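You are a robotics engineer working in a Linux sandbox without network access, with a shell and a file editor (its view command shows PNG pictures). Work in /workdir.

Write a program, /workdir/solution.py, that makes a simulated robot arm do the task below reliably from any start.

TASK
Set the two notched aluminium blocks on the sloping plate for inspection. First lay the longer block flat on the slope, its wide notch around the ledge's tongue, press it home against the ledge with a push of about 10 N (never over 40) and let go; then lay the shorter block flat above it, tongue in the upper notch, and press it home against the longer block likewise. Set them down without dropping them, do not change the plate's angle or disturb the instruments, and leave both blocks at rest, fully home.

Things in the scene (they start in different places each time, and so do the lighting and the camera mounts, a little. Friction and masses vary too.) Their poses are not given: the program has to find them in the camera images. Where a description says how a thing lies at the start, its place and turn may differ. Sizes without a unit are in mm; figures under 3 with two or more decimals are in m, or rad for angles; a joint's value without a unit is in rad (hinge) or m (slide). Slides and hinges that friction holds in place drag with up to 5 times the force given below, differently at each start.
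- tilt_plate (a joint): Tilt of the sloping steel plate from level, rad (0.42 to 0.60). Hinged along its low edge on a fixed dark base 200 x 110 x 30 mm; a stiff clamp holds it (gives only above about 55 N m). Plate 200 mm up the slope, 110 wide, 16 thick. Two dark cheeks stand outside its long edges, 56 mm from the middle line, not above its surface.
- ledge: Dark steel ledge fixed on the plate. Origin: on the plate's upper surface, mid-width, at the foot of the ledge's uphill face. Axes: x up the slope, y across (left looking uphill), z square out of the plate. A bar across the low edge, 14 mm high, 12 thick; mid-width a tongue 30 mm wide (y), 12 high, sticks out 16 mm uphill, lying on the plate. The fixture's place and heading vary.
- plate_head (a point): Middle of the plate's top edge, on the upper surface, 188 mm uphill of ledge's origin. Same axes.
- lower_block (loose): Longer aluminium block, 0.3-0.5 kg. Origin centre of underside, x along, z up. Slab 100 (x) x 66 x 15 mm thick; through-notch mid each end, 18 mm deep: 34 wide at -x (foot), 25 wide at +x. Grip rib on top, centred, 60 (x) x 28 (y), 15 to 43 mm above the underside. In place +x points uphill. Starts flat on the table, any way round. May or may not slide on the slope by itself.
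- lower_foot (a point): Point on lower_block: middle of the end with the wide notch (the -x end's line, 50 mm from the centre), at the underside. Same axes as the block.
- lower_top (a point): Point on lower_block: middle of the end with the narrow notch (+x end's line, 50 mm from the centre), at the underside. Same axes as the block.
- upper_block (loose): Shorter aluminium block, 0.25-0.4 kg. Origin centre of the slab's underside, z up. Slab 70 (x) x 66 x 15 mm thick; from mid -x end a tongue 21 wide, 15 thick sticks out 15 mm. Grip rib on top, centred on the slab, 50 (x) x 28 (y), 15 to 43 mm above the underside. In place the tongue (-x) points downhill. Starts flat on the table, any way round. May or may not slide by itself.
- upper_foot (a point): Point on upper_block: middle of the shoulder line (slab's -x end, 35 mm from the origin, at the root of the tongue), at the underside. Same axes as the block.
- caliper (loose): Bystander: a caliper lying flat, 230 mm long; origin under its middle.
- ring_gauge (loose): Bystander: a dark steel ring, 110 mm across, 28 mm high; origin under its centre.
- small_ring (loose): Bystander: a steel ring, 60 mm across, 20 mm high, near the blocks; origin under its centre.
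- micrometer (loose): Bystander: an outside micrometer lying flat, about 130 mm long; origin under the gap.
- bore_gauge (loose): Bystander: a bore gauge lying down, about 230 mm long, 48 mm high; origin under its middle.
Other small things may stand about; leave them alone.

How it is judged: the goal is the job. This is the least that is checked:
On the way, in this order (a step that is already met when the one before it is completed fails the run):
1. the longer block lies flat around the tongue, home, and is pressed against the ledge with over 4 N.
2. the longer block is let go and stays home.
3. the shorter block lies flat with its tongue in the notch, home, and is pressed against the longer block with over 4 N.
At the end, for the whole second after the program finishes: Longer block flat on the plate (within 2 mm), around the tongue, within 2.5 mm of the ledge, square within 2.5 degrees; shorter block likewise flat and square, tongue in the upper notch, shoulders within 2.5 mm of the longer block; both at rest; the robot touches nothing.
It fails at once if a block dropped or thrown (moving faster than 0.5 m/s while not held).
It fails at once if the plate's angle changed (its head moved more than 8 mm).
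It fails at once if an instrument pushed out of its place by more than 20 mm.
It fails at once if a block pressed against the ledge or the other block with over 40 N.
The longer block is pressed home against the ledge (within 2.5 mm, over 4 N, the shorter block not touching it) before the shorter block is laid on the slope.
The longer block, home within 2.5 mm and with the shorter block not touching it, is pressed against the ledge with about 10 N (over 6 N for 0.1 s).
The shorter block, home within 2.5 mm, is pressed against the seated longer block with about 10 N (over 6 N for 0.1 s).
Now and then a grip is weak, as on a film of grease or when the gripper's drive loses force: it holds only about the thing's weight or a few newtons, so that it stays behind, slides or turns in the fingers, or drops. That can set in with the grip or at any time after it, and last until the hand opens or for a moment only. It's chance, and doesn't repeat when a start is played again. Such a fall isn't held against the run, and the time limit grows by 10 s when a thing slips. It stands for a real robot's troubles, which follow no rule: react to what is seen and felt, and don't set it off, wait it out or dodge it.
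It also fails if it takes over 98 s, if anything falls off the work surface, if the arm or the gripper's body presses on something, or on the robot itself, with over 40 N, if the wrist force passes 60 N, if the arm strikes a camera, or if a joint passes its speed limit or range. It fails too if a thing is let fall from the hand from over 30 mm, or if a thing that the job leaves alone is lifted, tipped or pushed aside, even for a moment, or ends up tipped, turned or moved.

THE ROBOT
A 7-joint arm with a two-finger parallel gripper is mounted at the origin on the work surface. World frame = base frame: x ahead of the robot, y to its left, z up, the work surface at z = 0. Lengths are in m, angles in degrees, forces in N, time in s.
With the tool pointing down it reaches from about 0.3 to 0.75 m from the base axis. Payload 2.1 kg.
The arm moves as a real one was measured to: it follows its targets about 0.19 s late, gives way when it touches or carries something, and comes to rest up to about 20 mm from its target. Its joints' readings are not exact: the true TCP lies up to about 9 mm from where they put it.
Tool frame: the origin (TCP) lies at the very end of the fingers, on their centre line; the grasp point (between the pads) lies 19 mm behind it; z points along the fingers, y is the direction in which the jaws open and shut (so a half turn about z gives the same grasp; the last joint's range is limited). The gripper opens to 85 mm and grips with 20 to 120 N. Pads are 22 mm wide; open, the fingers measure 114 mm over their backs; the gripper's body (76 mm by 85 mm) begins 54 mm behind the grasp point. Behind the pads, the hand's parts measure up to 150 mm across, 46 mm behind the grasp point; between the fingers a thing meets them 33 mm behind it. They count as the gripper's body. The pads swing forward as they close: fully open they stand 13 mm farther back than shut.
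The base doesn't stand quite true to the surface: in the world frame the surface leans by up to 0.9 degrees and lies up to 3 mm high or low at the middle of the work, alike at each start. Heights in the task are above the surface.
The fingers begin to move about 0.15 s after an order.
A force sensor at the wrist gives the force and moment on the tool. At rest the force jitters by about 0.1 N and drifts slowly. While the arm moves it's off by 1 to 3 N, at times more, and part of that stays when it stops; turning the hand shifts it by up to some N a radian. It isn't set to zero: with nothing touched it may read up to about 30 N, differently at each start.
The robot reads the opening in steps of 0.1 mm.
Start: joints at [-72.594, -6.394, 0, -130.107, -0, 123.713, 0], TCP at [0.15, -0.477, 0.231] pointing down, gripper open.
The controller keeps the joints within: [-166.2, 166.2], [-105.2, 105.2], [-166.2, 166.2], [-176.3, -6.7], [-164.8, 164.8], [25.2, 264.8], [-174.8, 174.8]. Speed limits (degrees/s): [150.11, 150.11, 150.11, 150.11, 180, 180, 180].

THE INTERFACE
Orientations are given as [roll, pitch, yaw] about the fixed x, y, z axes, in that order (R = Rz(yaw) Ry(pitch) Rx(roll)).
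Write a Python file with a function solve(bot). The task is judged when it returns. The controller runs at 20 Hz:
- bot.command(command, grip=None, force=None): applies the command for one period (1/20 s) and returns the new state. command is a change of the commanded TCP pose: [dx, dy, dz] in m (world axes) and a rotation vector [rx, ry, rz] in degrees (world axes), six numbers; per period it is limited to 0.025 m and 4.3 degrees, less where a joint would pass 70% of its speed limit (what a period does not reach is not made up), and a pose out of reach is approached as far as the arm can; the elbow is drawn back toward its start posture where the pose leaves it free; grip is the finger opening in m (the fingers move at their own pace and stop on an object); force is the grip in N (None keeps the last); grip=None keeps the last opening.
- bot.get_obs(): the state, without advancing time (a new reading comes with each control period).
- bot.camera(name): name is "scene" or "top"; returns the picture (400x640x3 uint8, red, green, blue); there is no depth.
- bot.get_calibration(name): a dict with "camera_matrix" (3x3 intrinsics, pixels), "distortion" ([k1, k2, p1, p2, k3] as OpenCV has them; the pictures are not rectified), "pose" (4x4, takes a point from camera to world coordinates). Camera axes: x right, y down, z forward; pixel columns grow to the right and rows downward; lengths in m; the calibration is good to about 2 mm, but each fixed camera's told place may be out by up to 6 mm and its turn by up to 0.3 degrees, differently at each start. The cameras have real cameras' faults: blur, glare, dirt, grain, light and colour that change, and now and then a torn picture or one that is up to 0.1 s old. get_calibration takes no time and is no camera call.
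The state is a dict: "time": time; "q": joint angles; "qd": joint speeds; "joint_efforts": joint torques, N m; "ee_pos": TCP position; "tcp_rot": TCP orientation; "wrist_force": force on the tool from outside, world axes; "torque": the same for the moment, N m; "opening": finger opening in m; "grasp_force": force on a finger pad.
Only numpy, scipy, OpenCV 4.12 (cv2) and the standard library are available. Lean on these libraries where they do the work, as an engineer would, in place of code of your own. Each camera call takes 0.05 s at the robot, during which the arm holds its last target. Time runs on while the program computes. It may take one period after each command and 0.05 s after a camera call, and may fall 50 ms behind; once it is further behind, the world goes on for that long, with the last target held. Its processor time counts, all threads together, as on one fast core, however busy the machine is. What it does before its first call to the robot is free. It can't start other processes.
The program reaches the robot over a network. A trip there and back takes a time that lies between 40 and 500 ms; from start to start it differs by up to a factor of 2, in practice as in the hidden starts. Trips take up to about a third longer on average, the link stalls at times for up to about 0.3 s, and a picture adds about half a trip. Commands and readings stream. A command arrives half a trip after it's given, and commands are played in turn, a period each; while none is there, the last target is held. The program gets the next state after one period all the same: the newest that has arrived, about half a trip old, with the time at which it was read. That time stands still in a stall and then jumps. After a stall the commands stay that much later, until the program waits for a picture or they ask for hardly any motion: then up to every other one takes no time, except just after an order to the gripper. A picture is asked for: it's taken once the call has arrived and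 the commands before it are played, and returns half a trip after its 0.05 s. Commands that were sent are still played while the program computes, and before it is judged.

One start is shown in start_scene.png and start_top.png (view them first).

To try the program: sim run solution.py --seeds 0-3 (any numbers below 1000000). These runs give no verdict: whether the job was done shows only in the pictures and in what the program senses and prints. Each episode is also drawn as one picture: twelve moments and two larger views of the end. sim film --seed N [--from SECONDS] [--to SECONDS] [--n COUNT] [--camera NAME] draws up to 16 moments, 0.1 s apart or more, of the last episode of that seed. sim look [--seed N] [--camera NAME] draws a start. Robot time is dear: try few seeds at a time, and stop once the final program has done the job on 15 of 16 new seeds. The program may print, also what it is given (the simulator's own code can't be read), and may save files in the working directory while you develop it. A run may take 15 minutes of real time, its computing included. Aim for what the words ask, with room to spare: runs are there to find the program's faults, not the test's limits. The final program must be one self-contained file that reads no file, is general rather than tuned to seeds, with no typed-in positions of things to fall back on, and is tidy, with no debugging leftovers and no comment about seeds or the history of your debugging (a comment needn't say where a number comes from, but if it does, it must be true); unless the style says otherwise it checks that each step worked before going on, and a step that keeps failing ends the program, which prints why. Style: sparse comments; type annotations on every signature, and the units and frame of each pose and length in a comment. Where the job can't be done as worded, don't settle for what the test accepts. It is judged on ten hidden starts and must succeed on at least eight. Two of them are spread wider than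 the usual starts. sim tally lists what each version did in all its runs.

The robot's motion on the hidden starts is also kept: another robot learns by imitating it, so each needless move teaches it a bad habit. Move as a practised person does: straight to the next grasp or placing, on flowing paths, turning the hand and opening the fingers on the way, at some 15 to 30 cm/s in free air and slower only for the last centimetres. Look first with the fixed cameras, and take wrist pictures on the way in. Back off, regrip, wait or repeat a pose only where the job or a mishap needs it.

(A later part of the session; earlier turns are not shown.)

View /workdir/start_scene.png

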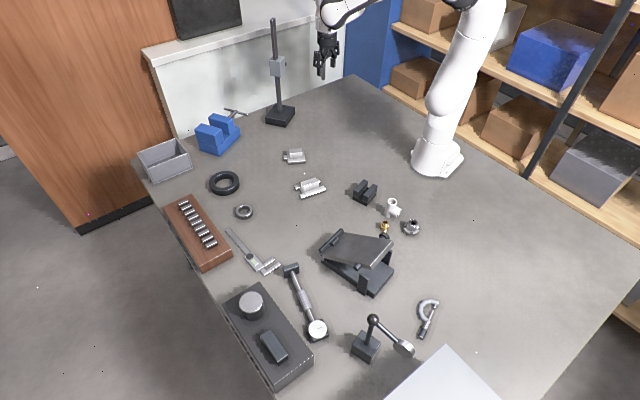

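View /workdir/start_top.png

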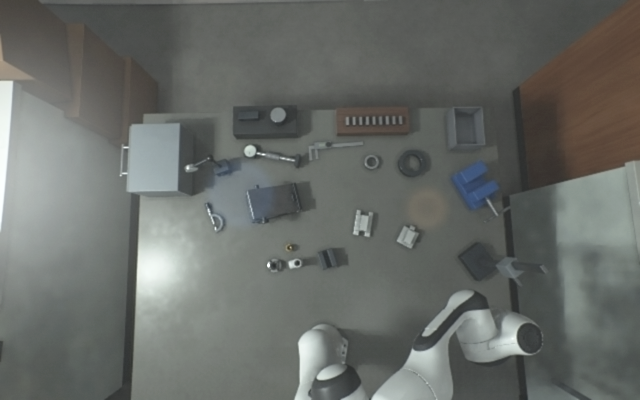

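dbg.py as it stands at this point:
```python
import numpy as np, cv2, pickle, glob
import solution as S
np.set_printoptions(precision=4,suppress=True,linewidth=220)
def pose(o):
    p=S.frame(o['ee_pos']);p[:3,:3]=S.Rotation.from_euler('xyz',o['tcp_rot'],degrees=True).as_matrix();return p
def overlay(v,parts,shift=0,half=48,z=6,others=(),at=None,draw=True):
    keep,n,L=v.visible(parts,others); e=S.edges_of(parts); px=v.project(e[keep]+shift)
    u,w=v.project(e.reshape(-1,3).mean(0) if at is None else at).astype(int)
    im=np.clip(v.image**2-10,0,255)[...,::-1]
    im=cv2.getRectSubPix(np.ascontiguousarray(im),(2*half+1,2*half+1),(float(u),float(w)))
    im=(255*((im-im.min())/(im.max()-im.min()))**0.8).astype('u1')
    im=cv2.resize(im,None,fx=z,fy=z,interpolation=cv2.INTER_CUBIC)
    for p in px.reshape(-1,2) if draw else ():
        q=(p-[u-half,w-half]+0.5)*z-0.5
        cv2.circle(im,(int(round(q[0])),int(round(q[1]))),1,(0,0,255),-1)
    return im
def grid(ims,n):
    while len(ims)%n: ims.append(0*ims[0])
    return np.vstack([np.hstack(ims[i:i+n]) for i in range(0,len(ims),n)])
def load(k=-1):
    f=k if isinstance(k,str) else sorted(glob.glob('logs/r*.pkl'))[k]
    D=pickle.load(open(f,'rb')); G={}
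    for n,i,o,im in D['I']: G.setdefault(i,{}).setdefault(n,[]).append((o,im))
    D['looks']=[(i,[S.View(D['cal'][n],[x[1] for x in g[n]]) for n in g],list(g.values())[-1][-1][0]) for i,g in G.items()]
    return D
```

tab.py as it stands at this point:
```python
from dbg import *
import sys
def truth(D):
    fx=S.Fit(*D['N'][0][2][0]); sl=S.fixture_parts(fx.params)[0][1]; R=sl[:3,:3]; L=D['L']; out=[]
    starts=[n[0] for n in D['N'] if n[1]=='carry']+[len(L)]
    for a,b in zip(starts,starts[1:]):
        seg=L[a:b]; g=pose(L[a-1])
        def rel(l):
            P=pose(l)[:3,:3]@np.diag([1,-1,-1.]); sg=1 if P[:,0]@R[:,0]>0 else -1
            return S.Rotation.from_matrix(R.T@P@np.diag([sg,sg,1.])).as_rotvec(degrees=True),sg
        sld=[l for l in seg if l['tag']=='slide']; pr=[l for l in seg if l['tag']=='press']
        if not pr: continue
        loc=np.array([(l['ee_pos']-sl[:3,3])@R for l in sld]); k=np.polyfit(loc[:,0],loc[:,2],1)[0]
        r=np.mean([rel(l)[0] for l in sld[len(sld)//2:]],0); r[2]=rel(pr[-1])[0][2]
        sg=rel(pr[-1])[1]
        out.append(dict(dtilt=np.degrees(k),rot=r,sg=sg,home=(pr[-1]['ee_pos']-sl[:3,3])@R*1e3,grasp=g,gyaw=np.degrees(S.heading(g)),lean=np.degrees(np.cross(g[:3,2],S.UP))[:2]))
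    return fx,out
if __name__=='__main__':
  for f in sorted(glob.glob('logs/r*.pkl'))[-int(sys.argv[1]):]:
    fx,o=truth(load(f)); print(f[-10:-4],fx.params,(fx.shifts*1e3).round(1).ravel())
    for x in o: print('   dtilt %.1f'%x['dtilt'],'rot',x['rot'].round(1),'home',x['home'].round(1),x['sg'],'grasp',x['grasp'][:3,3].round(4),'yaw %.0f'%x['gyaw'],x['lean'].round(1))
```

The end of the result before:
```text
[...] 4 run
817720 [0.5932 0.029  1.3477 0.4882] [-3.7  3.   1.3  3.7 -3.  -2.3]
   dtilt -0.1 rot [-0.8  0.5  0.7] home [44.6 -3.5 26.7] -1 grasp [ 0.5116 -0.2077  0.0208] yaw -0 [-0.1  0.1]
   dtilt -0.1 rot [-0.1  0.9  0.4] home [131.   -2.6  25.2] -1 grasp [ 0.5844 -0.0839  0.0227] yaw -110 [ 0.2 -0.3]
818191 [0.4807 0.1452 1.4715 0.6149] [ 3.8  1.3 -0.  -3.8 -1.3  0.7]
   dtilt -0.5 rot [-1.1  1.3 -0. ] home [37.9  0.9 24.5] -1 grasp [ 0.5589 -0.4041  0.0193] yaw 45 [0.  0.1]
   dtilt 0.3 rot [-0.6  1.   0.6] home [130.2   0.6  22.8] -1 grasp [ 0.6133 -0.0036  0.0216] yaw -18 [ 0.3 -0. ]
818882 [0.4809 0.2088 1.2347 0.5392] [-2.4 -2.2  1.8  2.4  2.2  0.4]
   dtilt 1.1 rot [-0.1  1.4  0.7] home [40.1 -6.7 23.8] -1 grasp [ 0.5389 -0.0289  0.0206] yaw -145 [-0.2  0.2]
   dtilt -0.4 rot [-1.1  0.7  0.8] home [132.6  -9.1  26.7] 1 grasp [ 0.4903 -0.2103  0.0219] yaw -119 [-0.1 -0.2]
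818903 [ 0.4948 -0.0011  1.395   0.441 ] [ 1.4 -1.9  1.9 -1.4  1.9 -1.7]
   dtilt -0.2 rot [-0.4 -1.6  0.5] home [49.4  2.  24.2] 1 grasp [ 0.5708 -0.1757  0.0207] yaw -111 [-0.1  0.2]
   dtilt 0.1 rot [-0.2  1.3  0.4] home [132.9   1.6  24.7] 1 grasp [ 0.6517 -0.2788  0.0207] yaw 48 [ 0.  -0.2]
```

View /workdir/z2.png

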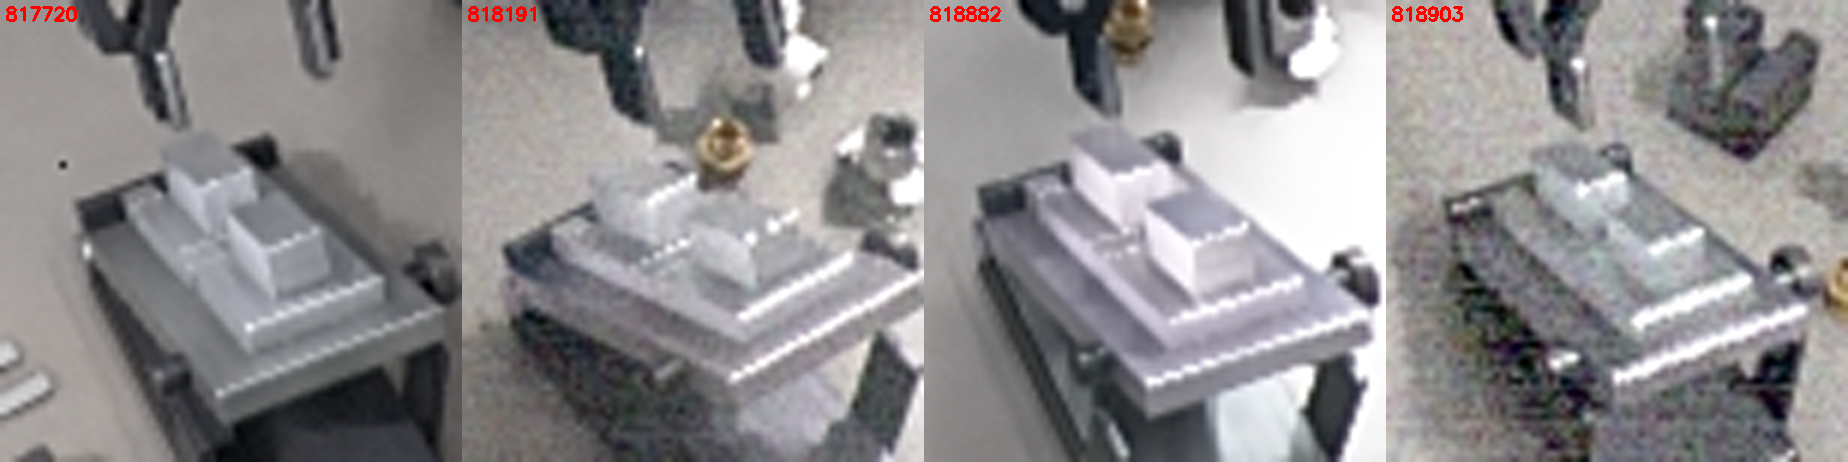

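```bash
cd /workdir; python3 show.py logs/r179921818882.pkl; cat > s5.py <<'E'
from dbg import *
import sys
ims=[]
for f in sorted(glob.glob('logs/r*.pkl'))[-int(sys.argv[1]):]:
    D=load(f); fx=S.Fit(*D['N'][0][2][0]); sl=S.fixture_parts(fx.params)[0][1]; looks={i:(V,o) for i,V,o in D['looks']}
    for n in [n for n in D['N'] if n[1]=='seen'][:4]:
        V,o=looks[n[0]]; p=n[2][0][0]; B=S.LONGER if p[0]<.11 else S.SHORTER
        ims.append(overlay(V[0],[(B.solid,sl@S.on_table(p))],fx.shifts[0],half=27,z=8,others=[(S.HAND,pose(o))],at=S.apply(sl,np.array([p[0],0,.02]))))
cv2.imwrite('z2.png',grid(ims,4))
E
python3 s5.py 4
```

View /workdir/z1.png

View /workdir/z2.png

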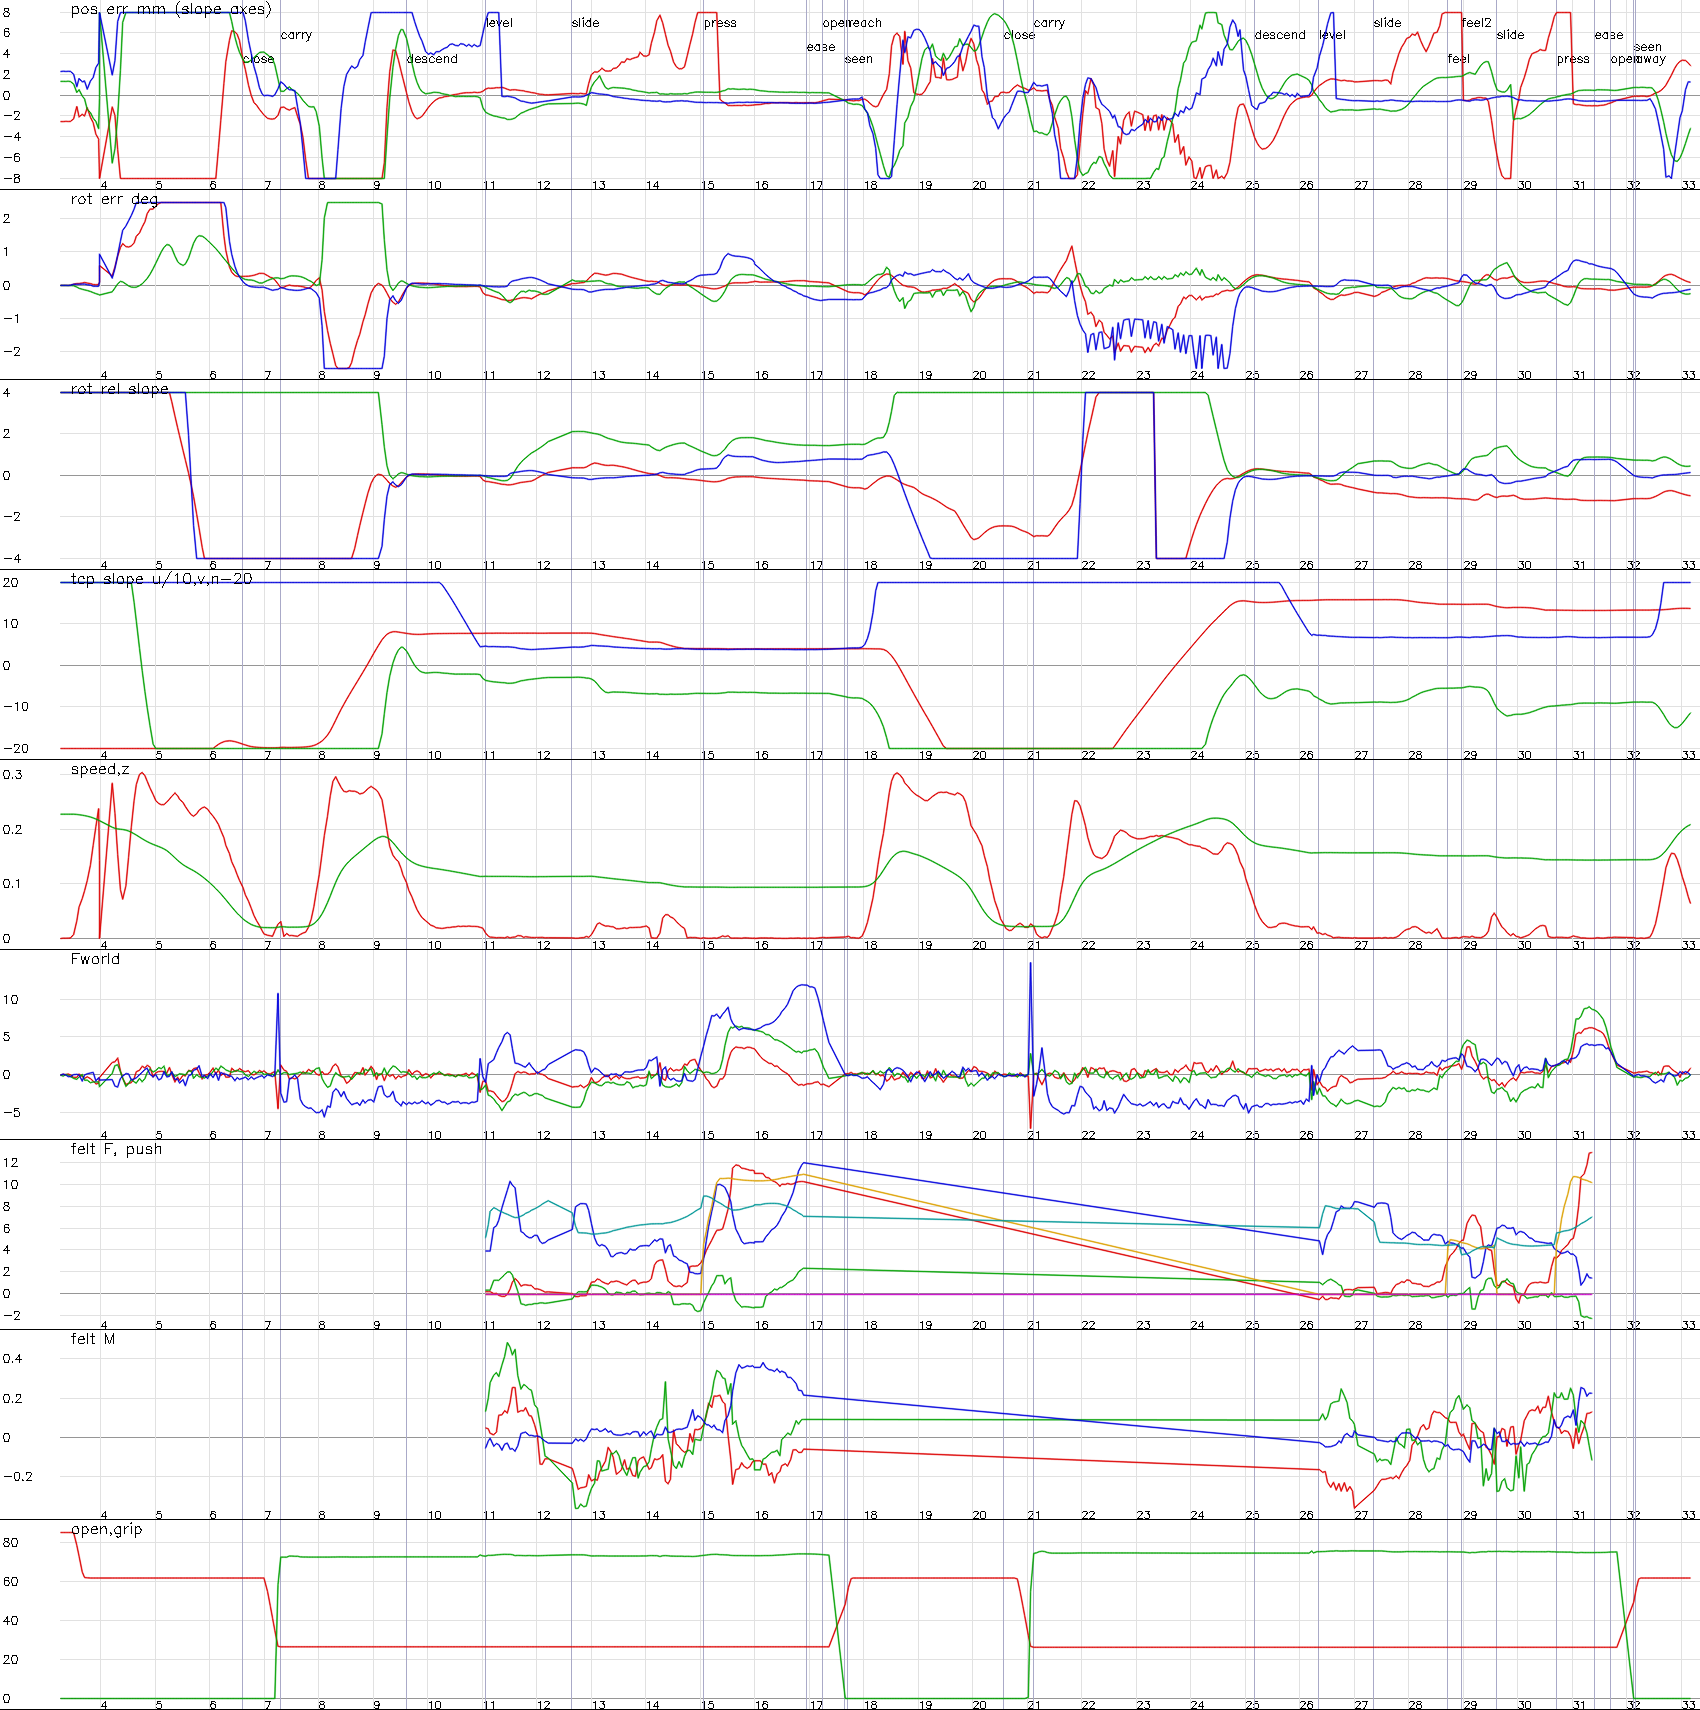

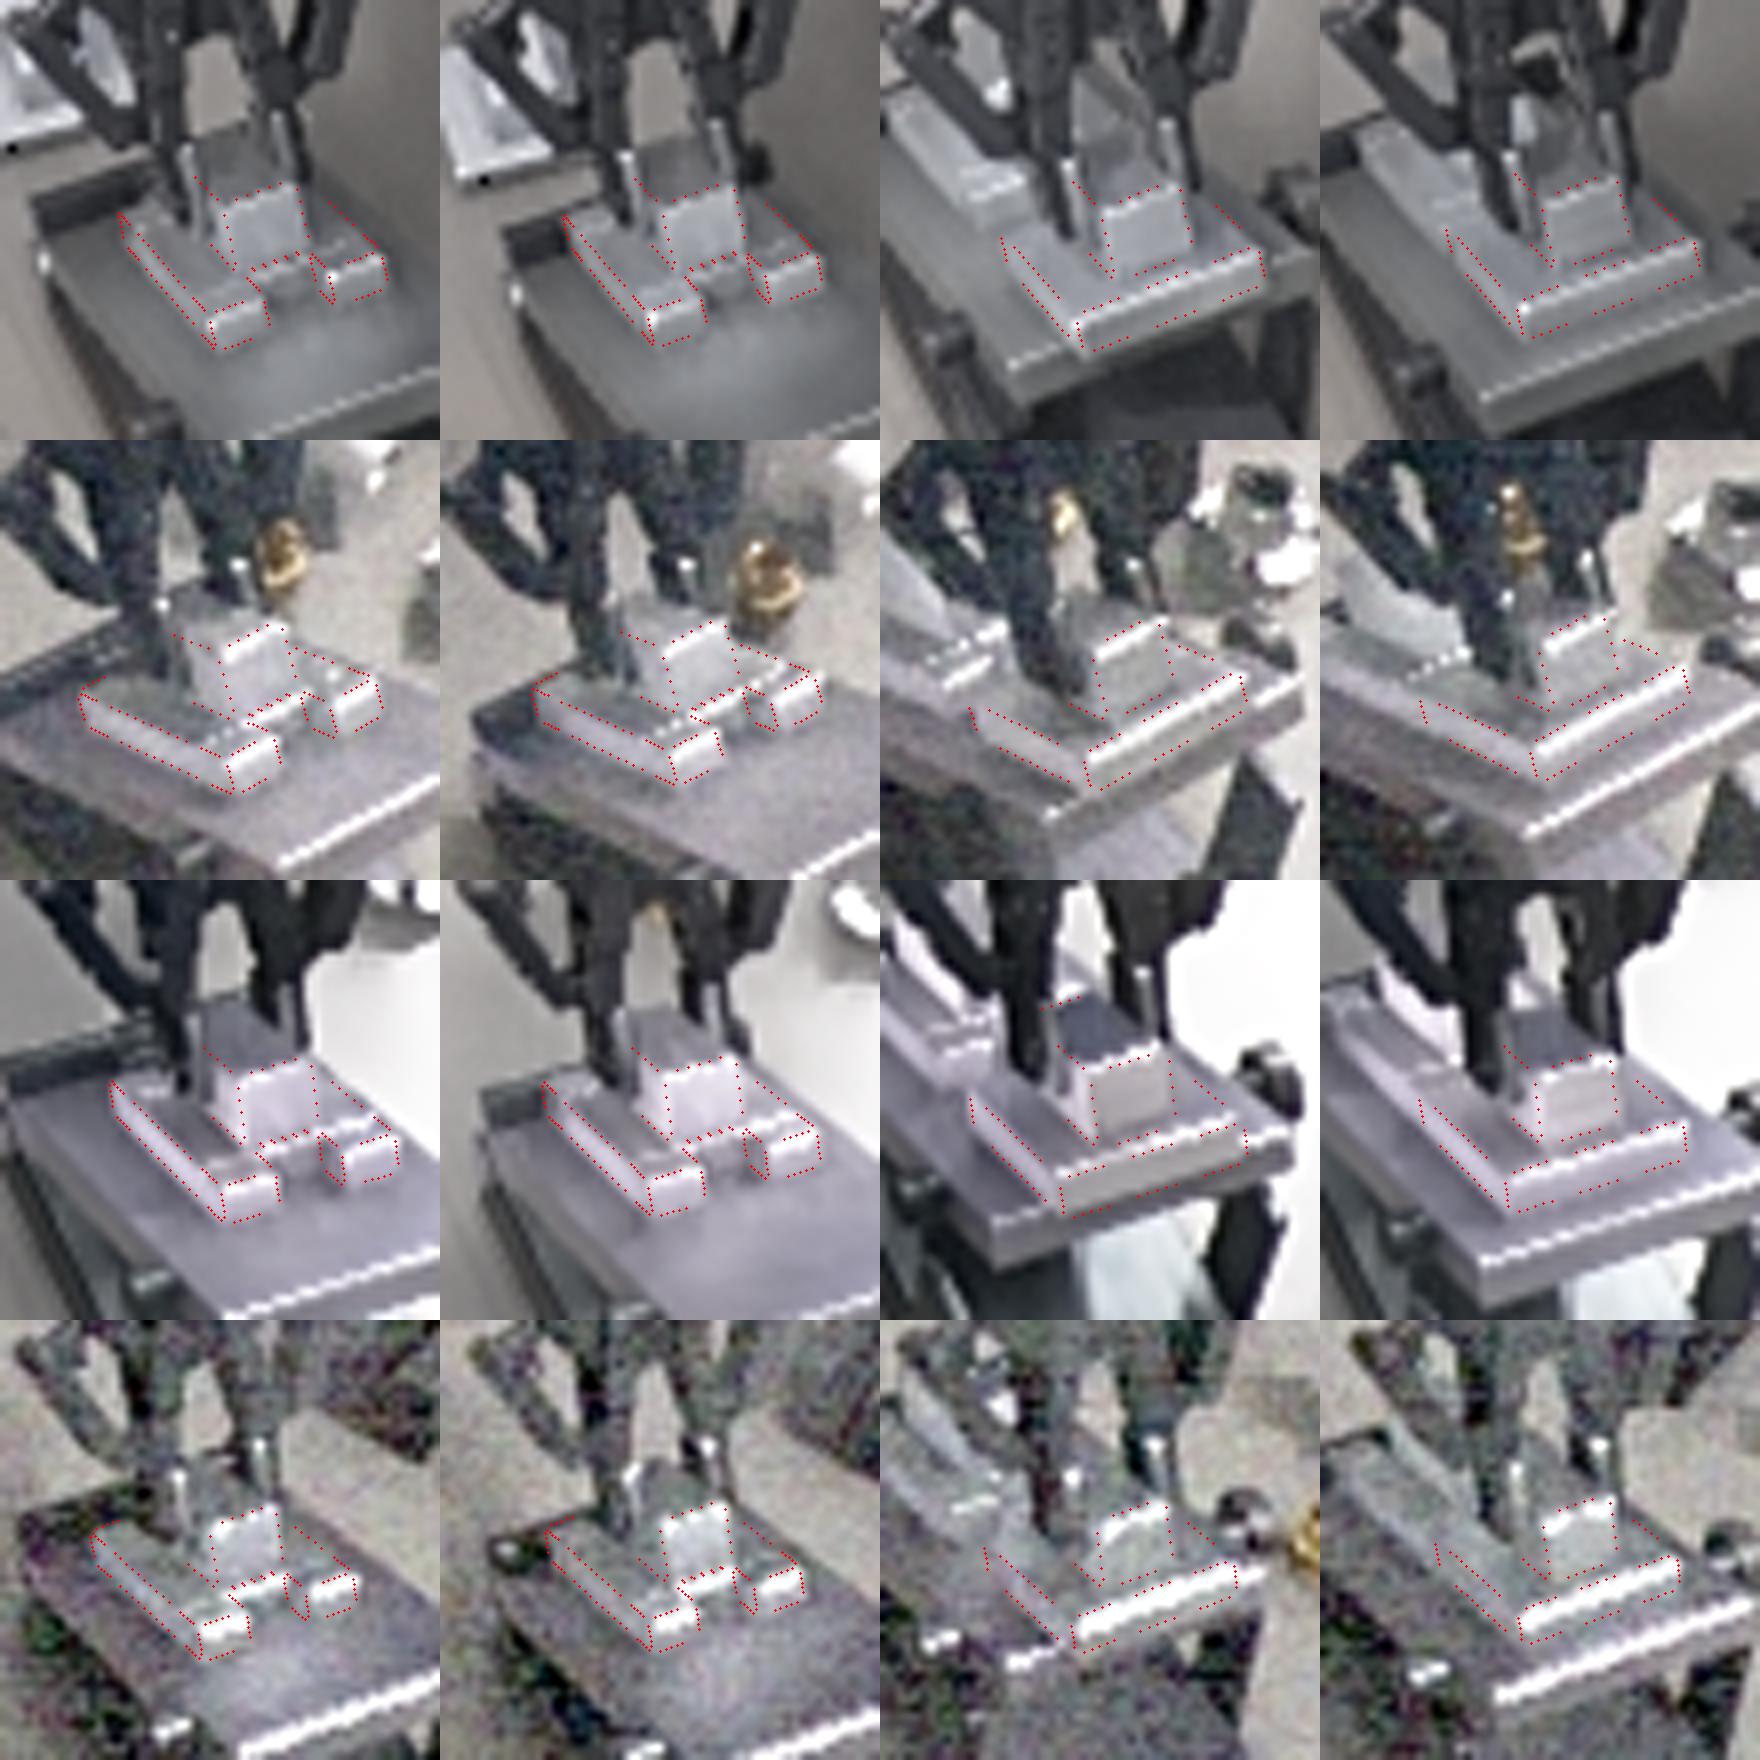

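```bash
cd /workdir; cat > t9.py <<'E'
from dbg import *
from tab import truth
R=[];Z=[]
for f in sorted(glob.glob('data/g*')):
    d=pickle.load(open(f,'rb')); V=[S.View(d[n+'_cal'],d[n]) for n in('scene','top')]
    a=S.find_fixture(V)
    def m(p):
        T=S.moved(S.frame((p[0],p[1],p[6])),np.zeros(3),(p[4],p[5],0))
        return [(s,T@P) for s,P in S.fixture_parts(np.r_[0,0,p[2:4]])]
    g=S.refine(V,m,np.r_[a.params,0,0,0],(.03,.03,.1,.08,.03,.03,.02),a.shifts,.005); g=S.refine(V,m,g.params,(.03,.03,.1,.08,.03,.03,.02),g.shifts,.005)
    b=S.find_on_table(V,S.LONGER,lambda p:1); c=S.find_on_table(V,S.SHORTER,lambda p:np.linalg.norm(p-b.params[:2])>.06); z=[]
    for B,x in((S.LONGER,b),(S.SHORTER,c)):
        h=S.refine(V,lambda p:[(B.solid,S.frame((p[0],p[1],p[3]),p[2]))],np.r_[x.params,0],(.03,.03,.2,.05),x.shifts,.005); z.append(np.r_[h.params[:2],h.params[3]])
    Z.append(z[0]-z[1]); print(np.degrees(g.params[4:6]).round(2),(g.params[6]*1e3).round(1),np.round(z,4).tolist()); R.append(np.degrees(g.params[4:6]))
print(np.mean(R,0),np.std(R,0)); Z=np.array(Z); print('slope dz/dx,dz/dy deg',np.degrees(np.linalg.lstsq(Z[:,:2],Z[:,2],rcond=None)[0]))
A=[];b=[];A2=[];b2=[]
for f in sorted(glob.glob('logs/r*.pkl'))[1:]:
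    fx,o=truth(load(f)); sl=S.fixture_parts(fx.params)[0][1]; dt=np.mean([x['dtilt'] for x in o])
    for x in o:
        Rb=x['grasp'][:3,:3]@np.diag([x['sg'],-x['sg'],-1]); M=sl[:3,:3].T-Rb.T
        A+=[M[0,:2],M[1,:2]]; b+=[x['rot'][0],x['rot'][1]+dt]
    A2.append(o[1]['grasp'][:2,3]-o[0]['grasp'][:2,3]); b2.append(-(o[1]['grasp'][2,3]-o[0]['grasp'][2,3])*1e3+o[1]['home'][2]-o[0]['home'][2]-np.radians(dt)*85)
A=np.array(A);x=np.linalg.lstsq(A,b,rcond=None)[0];print('lean from hand',x,(A@x-b).std(),np.std(b))
x=np.linalg.lstsq(np.array(A2),-np.array(b2)/1e3,rcond=None)[0];print('table slope from grasp depth deg',np.degrees(x),np.round(b2,1))
E
OMP_NUM_THREADS=1 python3 t9.py
cat > t10.py <<'E'
from dbg import *
Ds=[load(f) for f in sorted(glob.glob('logs/r*.pkl'))[1:]]
C=[]
for D in Ds:
    fx=S.find_fixture(D['looks'][0][1]); sl=S.fixture_parts(fx.params)[0][1]; looks={i:(V,o) for i,V,o in D['looks']}
    seen=[n for n in D['N'] if n[1]=='seen'][:4]; H=np.linalg.inv(S.GRASPS[0])
    for k,B in ((0,S.LONGER),(2,S.SHORTER)):
        P=[pose(looks[n[0]][1]) for n in seen[k:k+2]]; loc=[((p@H)[:3,3]-sl[:3,3])@sl[:3,:3] for p in P]
        for j in (0,1): C.append((looks[seen[k+j][0]][0],fx,sl,B,P[j],(np.array([B.home,0,0])+loc[j]-loc[1])[:2]))
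for g in (0,.4,.8,1.2):
    S.LONGER.solid.glint=S.SHORTER.solid.glint=g
    F=[S.track(V,fx.shifts[:1],B,sl,t,.018,[0],[(S.HAND,p)]) for V,fx,sl,B,p,t in C]
    E=np.array([(f.params[:2]-c[-1])*1e3 for f,c in zip(F,C)]); print(g,E.mean(0).round(1),E.std(0).round(1),E[:,0].round(0).astype(int),min(f.scores[0] for f in F).round(2))
E
OMP_NUM_THREADS=1 python3 t10.py
```

```text
[-0.28 -0.21] 6.4 [[0.527, -0.0672, 0.01], [0.5992, -0.3638, 0.0003]]
[ 0.23 -0.66] -2.8 [[0.5373, -0.2448, -0.0102], [0.5848, -0.0799, -0.0068]]
[ 0.7  -1.52] -10.8 [[0.5643, -0.1955, -0.0091], [0.5686, -0.0444, -0.0042]]
[ 1.73 -0.64] -4.8 [[0.5451, -0.0627, -0.0155], [0.4643, -0.3833, -0.0302]]
[ 0.3  -0.74] 3.4 [[0.5414, -0.0207, 0.0034], [0.4886, -0.2023, 0.0042]]
[-0.69 -0.61] -1.1 [[0.5707, -0.1721, -0.0083], [0.6511, -0.2737, -0.0008]]
[ 0.06 -0.46] 3.7 [[0.5592, -0.4061, -0.0128], [0.6116, 0.0007, -0.0072]]
[-0.44  0.12] -2.1 [[0.5118, -0.2016, -0.0013], [0.5822, -0.0787, -0.0012]]
[ 0.1  -0.75] -12.2 [[0.555, 0.007, -0.0114], [0.4602, -0.3133, -0.0095]]
[ 1.25 -0.23] -0.4 [[0.5729, -0.3155, -0.0007], [0.4935, -0.015, 0.0016]]
[ 0.2961 -0.5676] [0.7102 0.4137]
slope dz/dx,dz/dy deg [0.4997 0.865 ]
lean from hand [-0.5421 -0.5326] 0.8103769776577648 1.0784845485498966
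table slope from grasp depth deg [0.7796 0.418 ] [ 2.9 -1.5 -2.3  0.7 -3.2 -3.8  1.1  0.6]
0 [-5.   2.4] [2.  1.3] [-7 -6 -1 -5 -4 -5 -3 -4 -4 -3 -4 -4 -6 -6 -3 -6 -6 -7 -5 -6 -7 -6 -6 -7 -6 -5  3 -6 -5 -6 -7 -7] 0.49
0.4 [-4.8  2.3] [1.9 1.2] [-6 -5 -1 -5 -5 -6 -4 -4 -4 -3 -4 -4 -6 -7 -2 -6 -7 -6  1 -6 -6 -6 -5 -7 -7 -4  0 -6 -5 -6 -6 -6] 0.48
0.8 [-3.6  2.1] [2.9 1.4] [-5 -4 -2 -1 -5 -6 -2 -4 -2  0  1 -1 -7 -7  3 -5 -8 -6  0 -1 -6 -5 -1 -3 -9  0 -1 -3 -7 -7 -6 -6] 0.4
1.2 [-2.8  1.2] [4.1 2.4] [ -1   0  -2  -1  -8  -7   1   2   1  -6   1   1   1   0   2  -2  -8  -7  -1  -1  -2   0   0   0 -10  -1  -1  -1  -9 -10 -12 -10] 0.55
```

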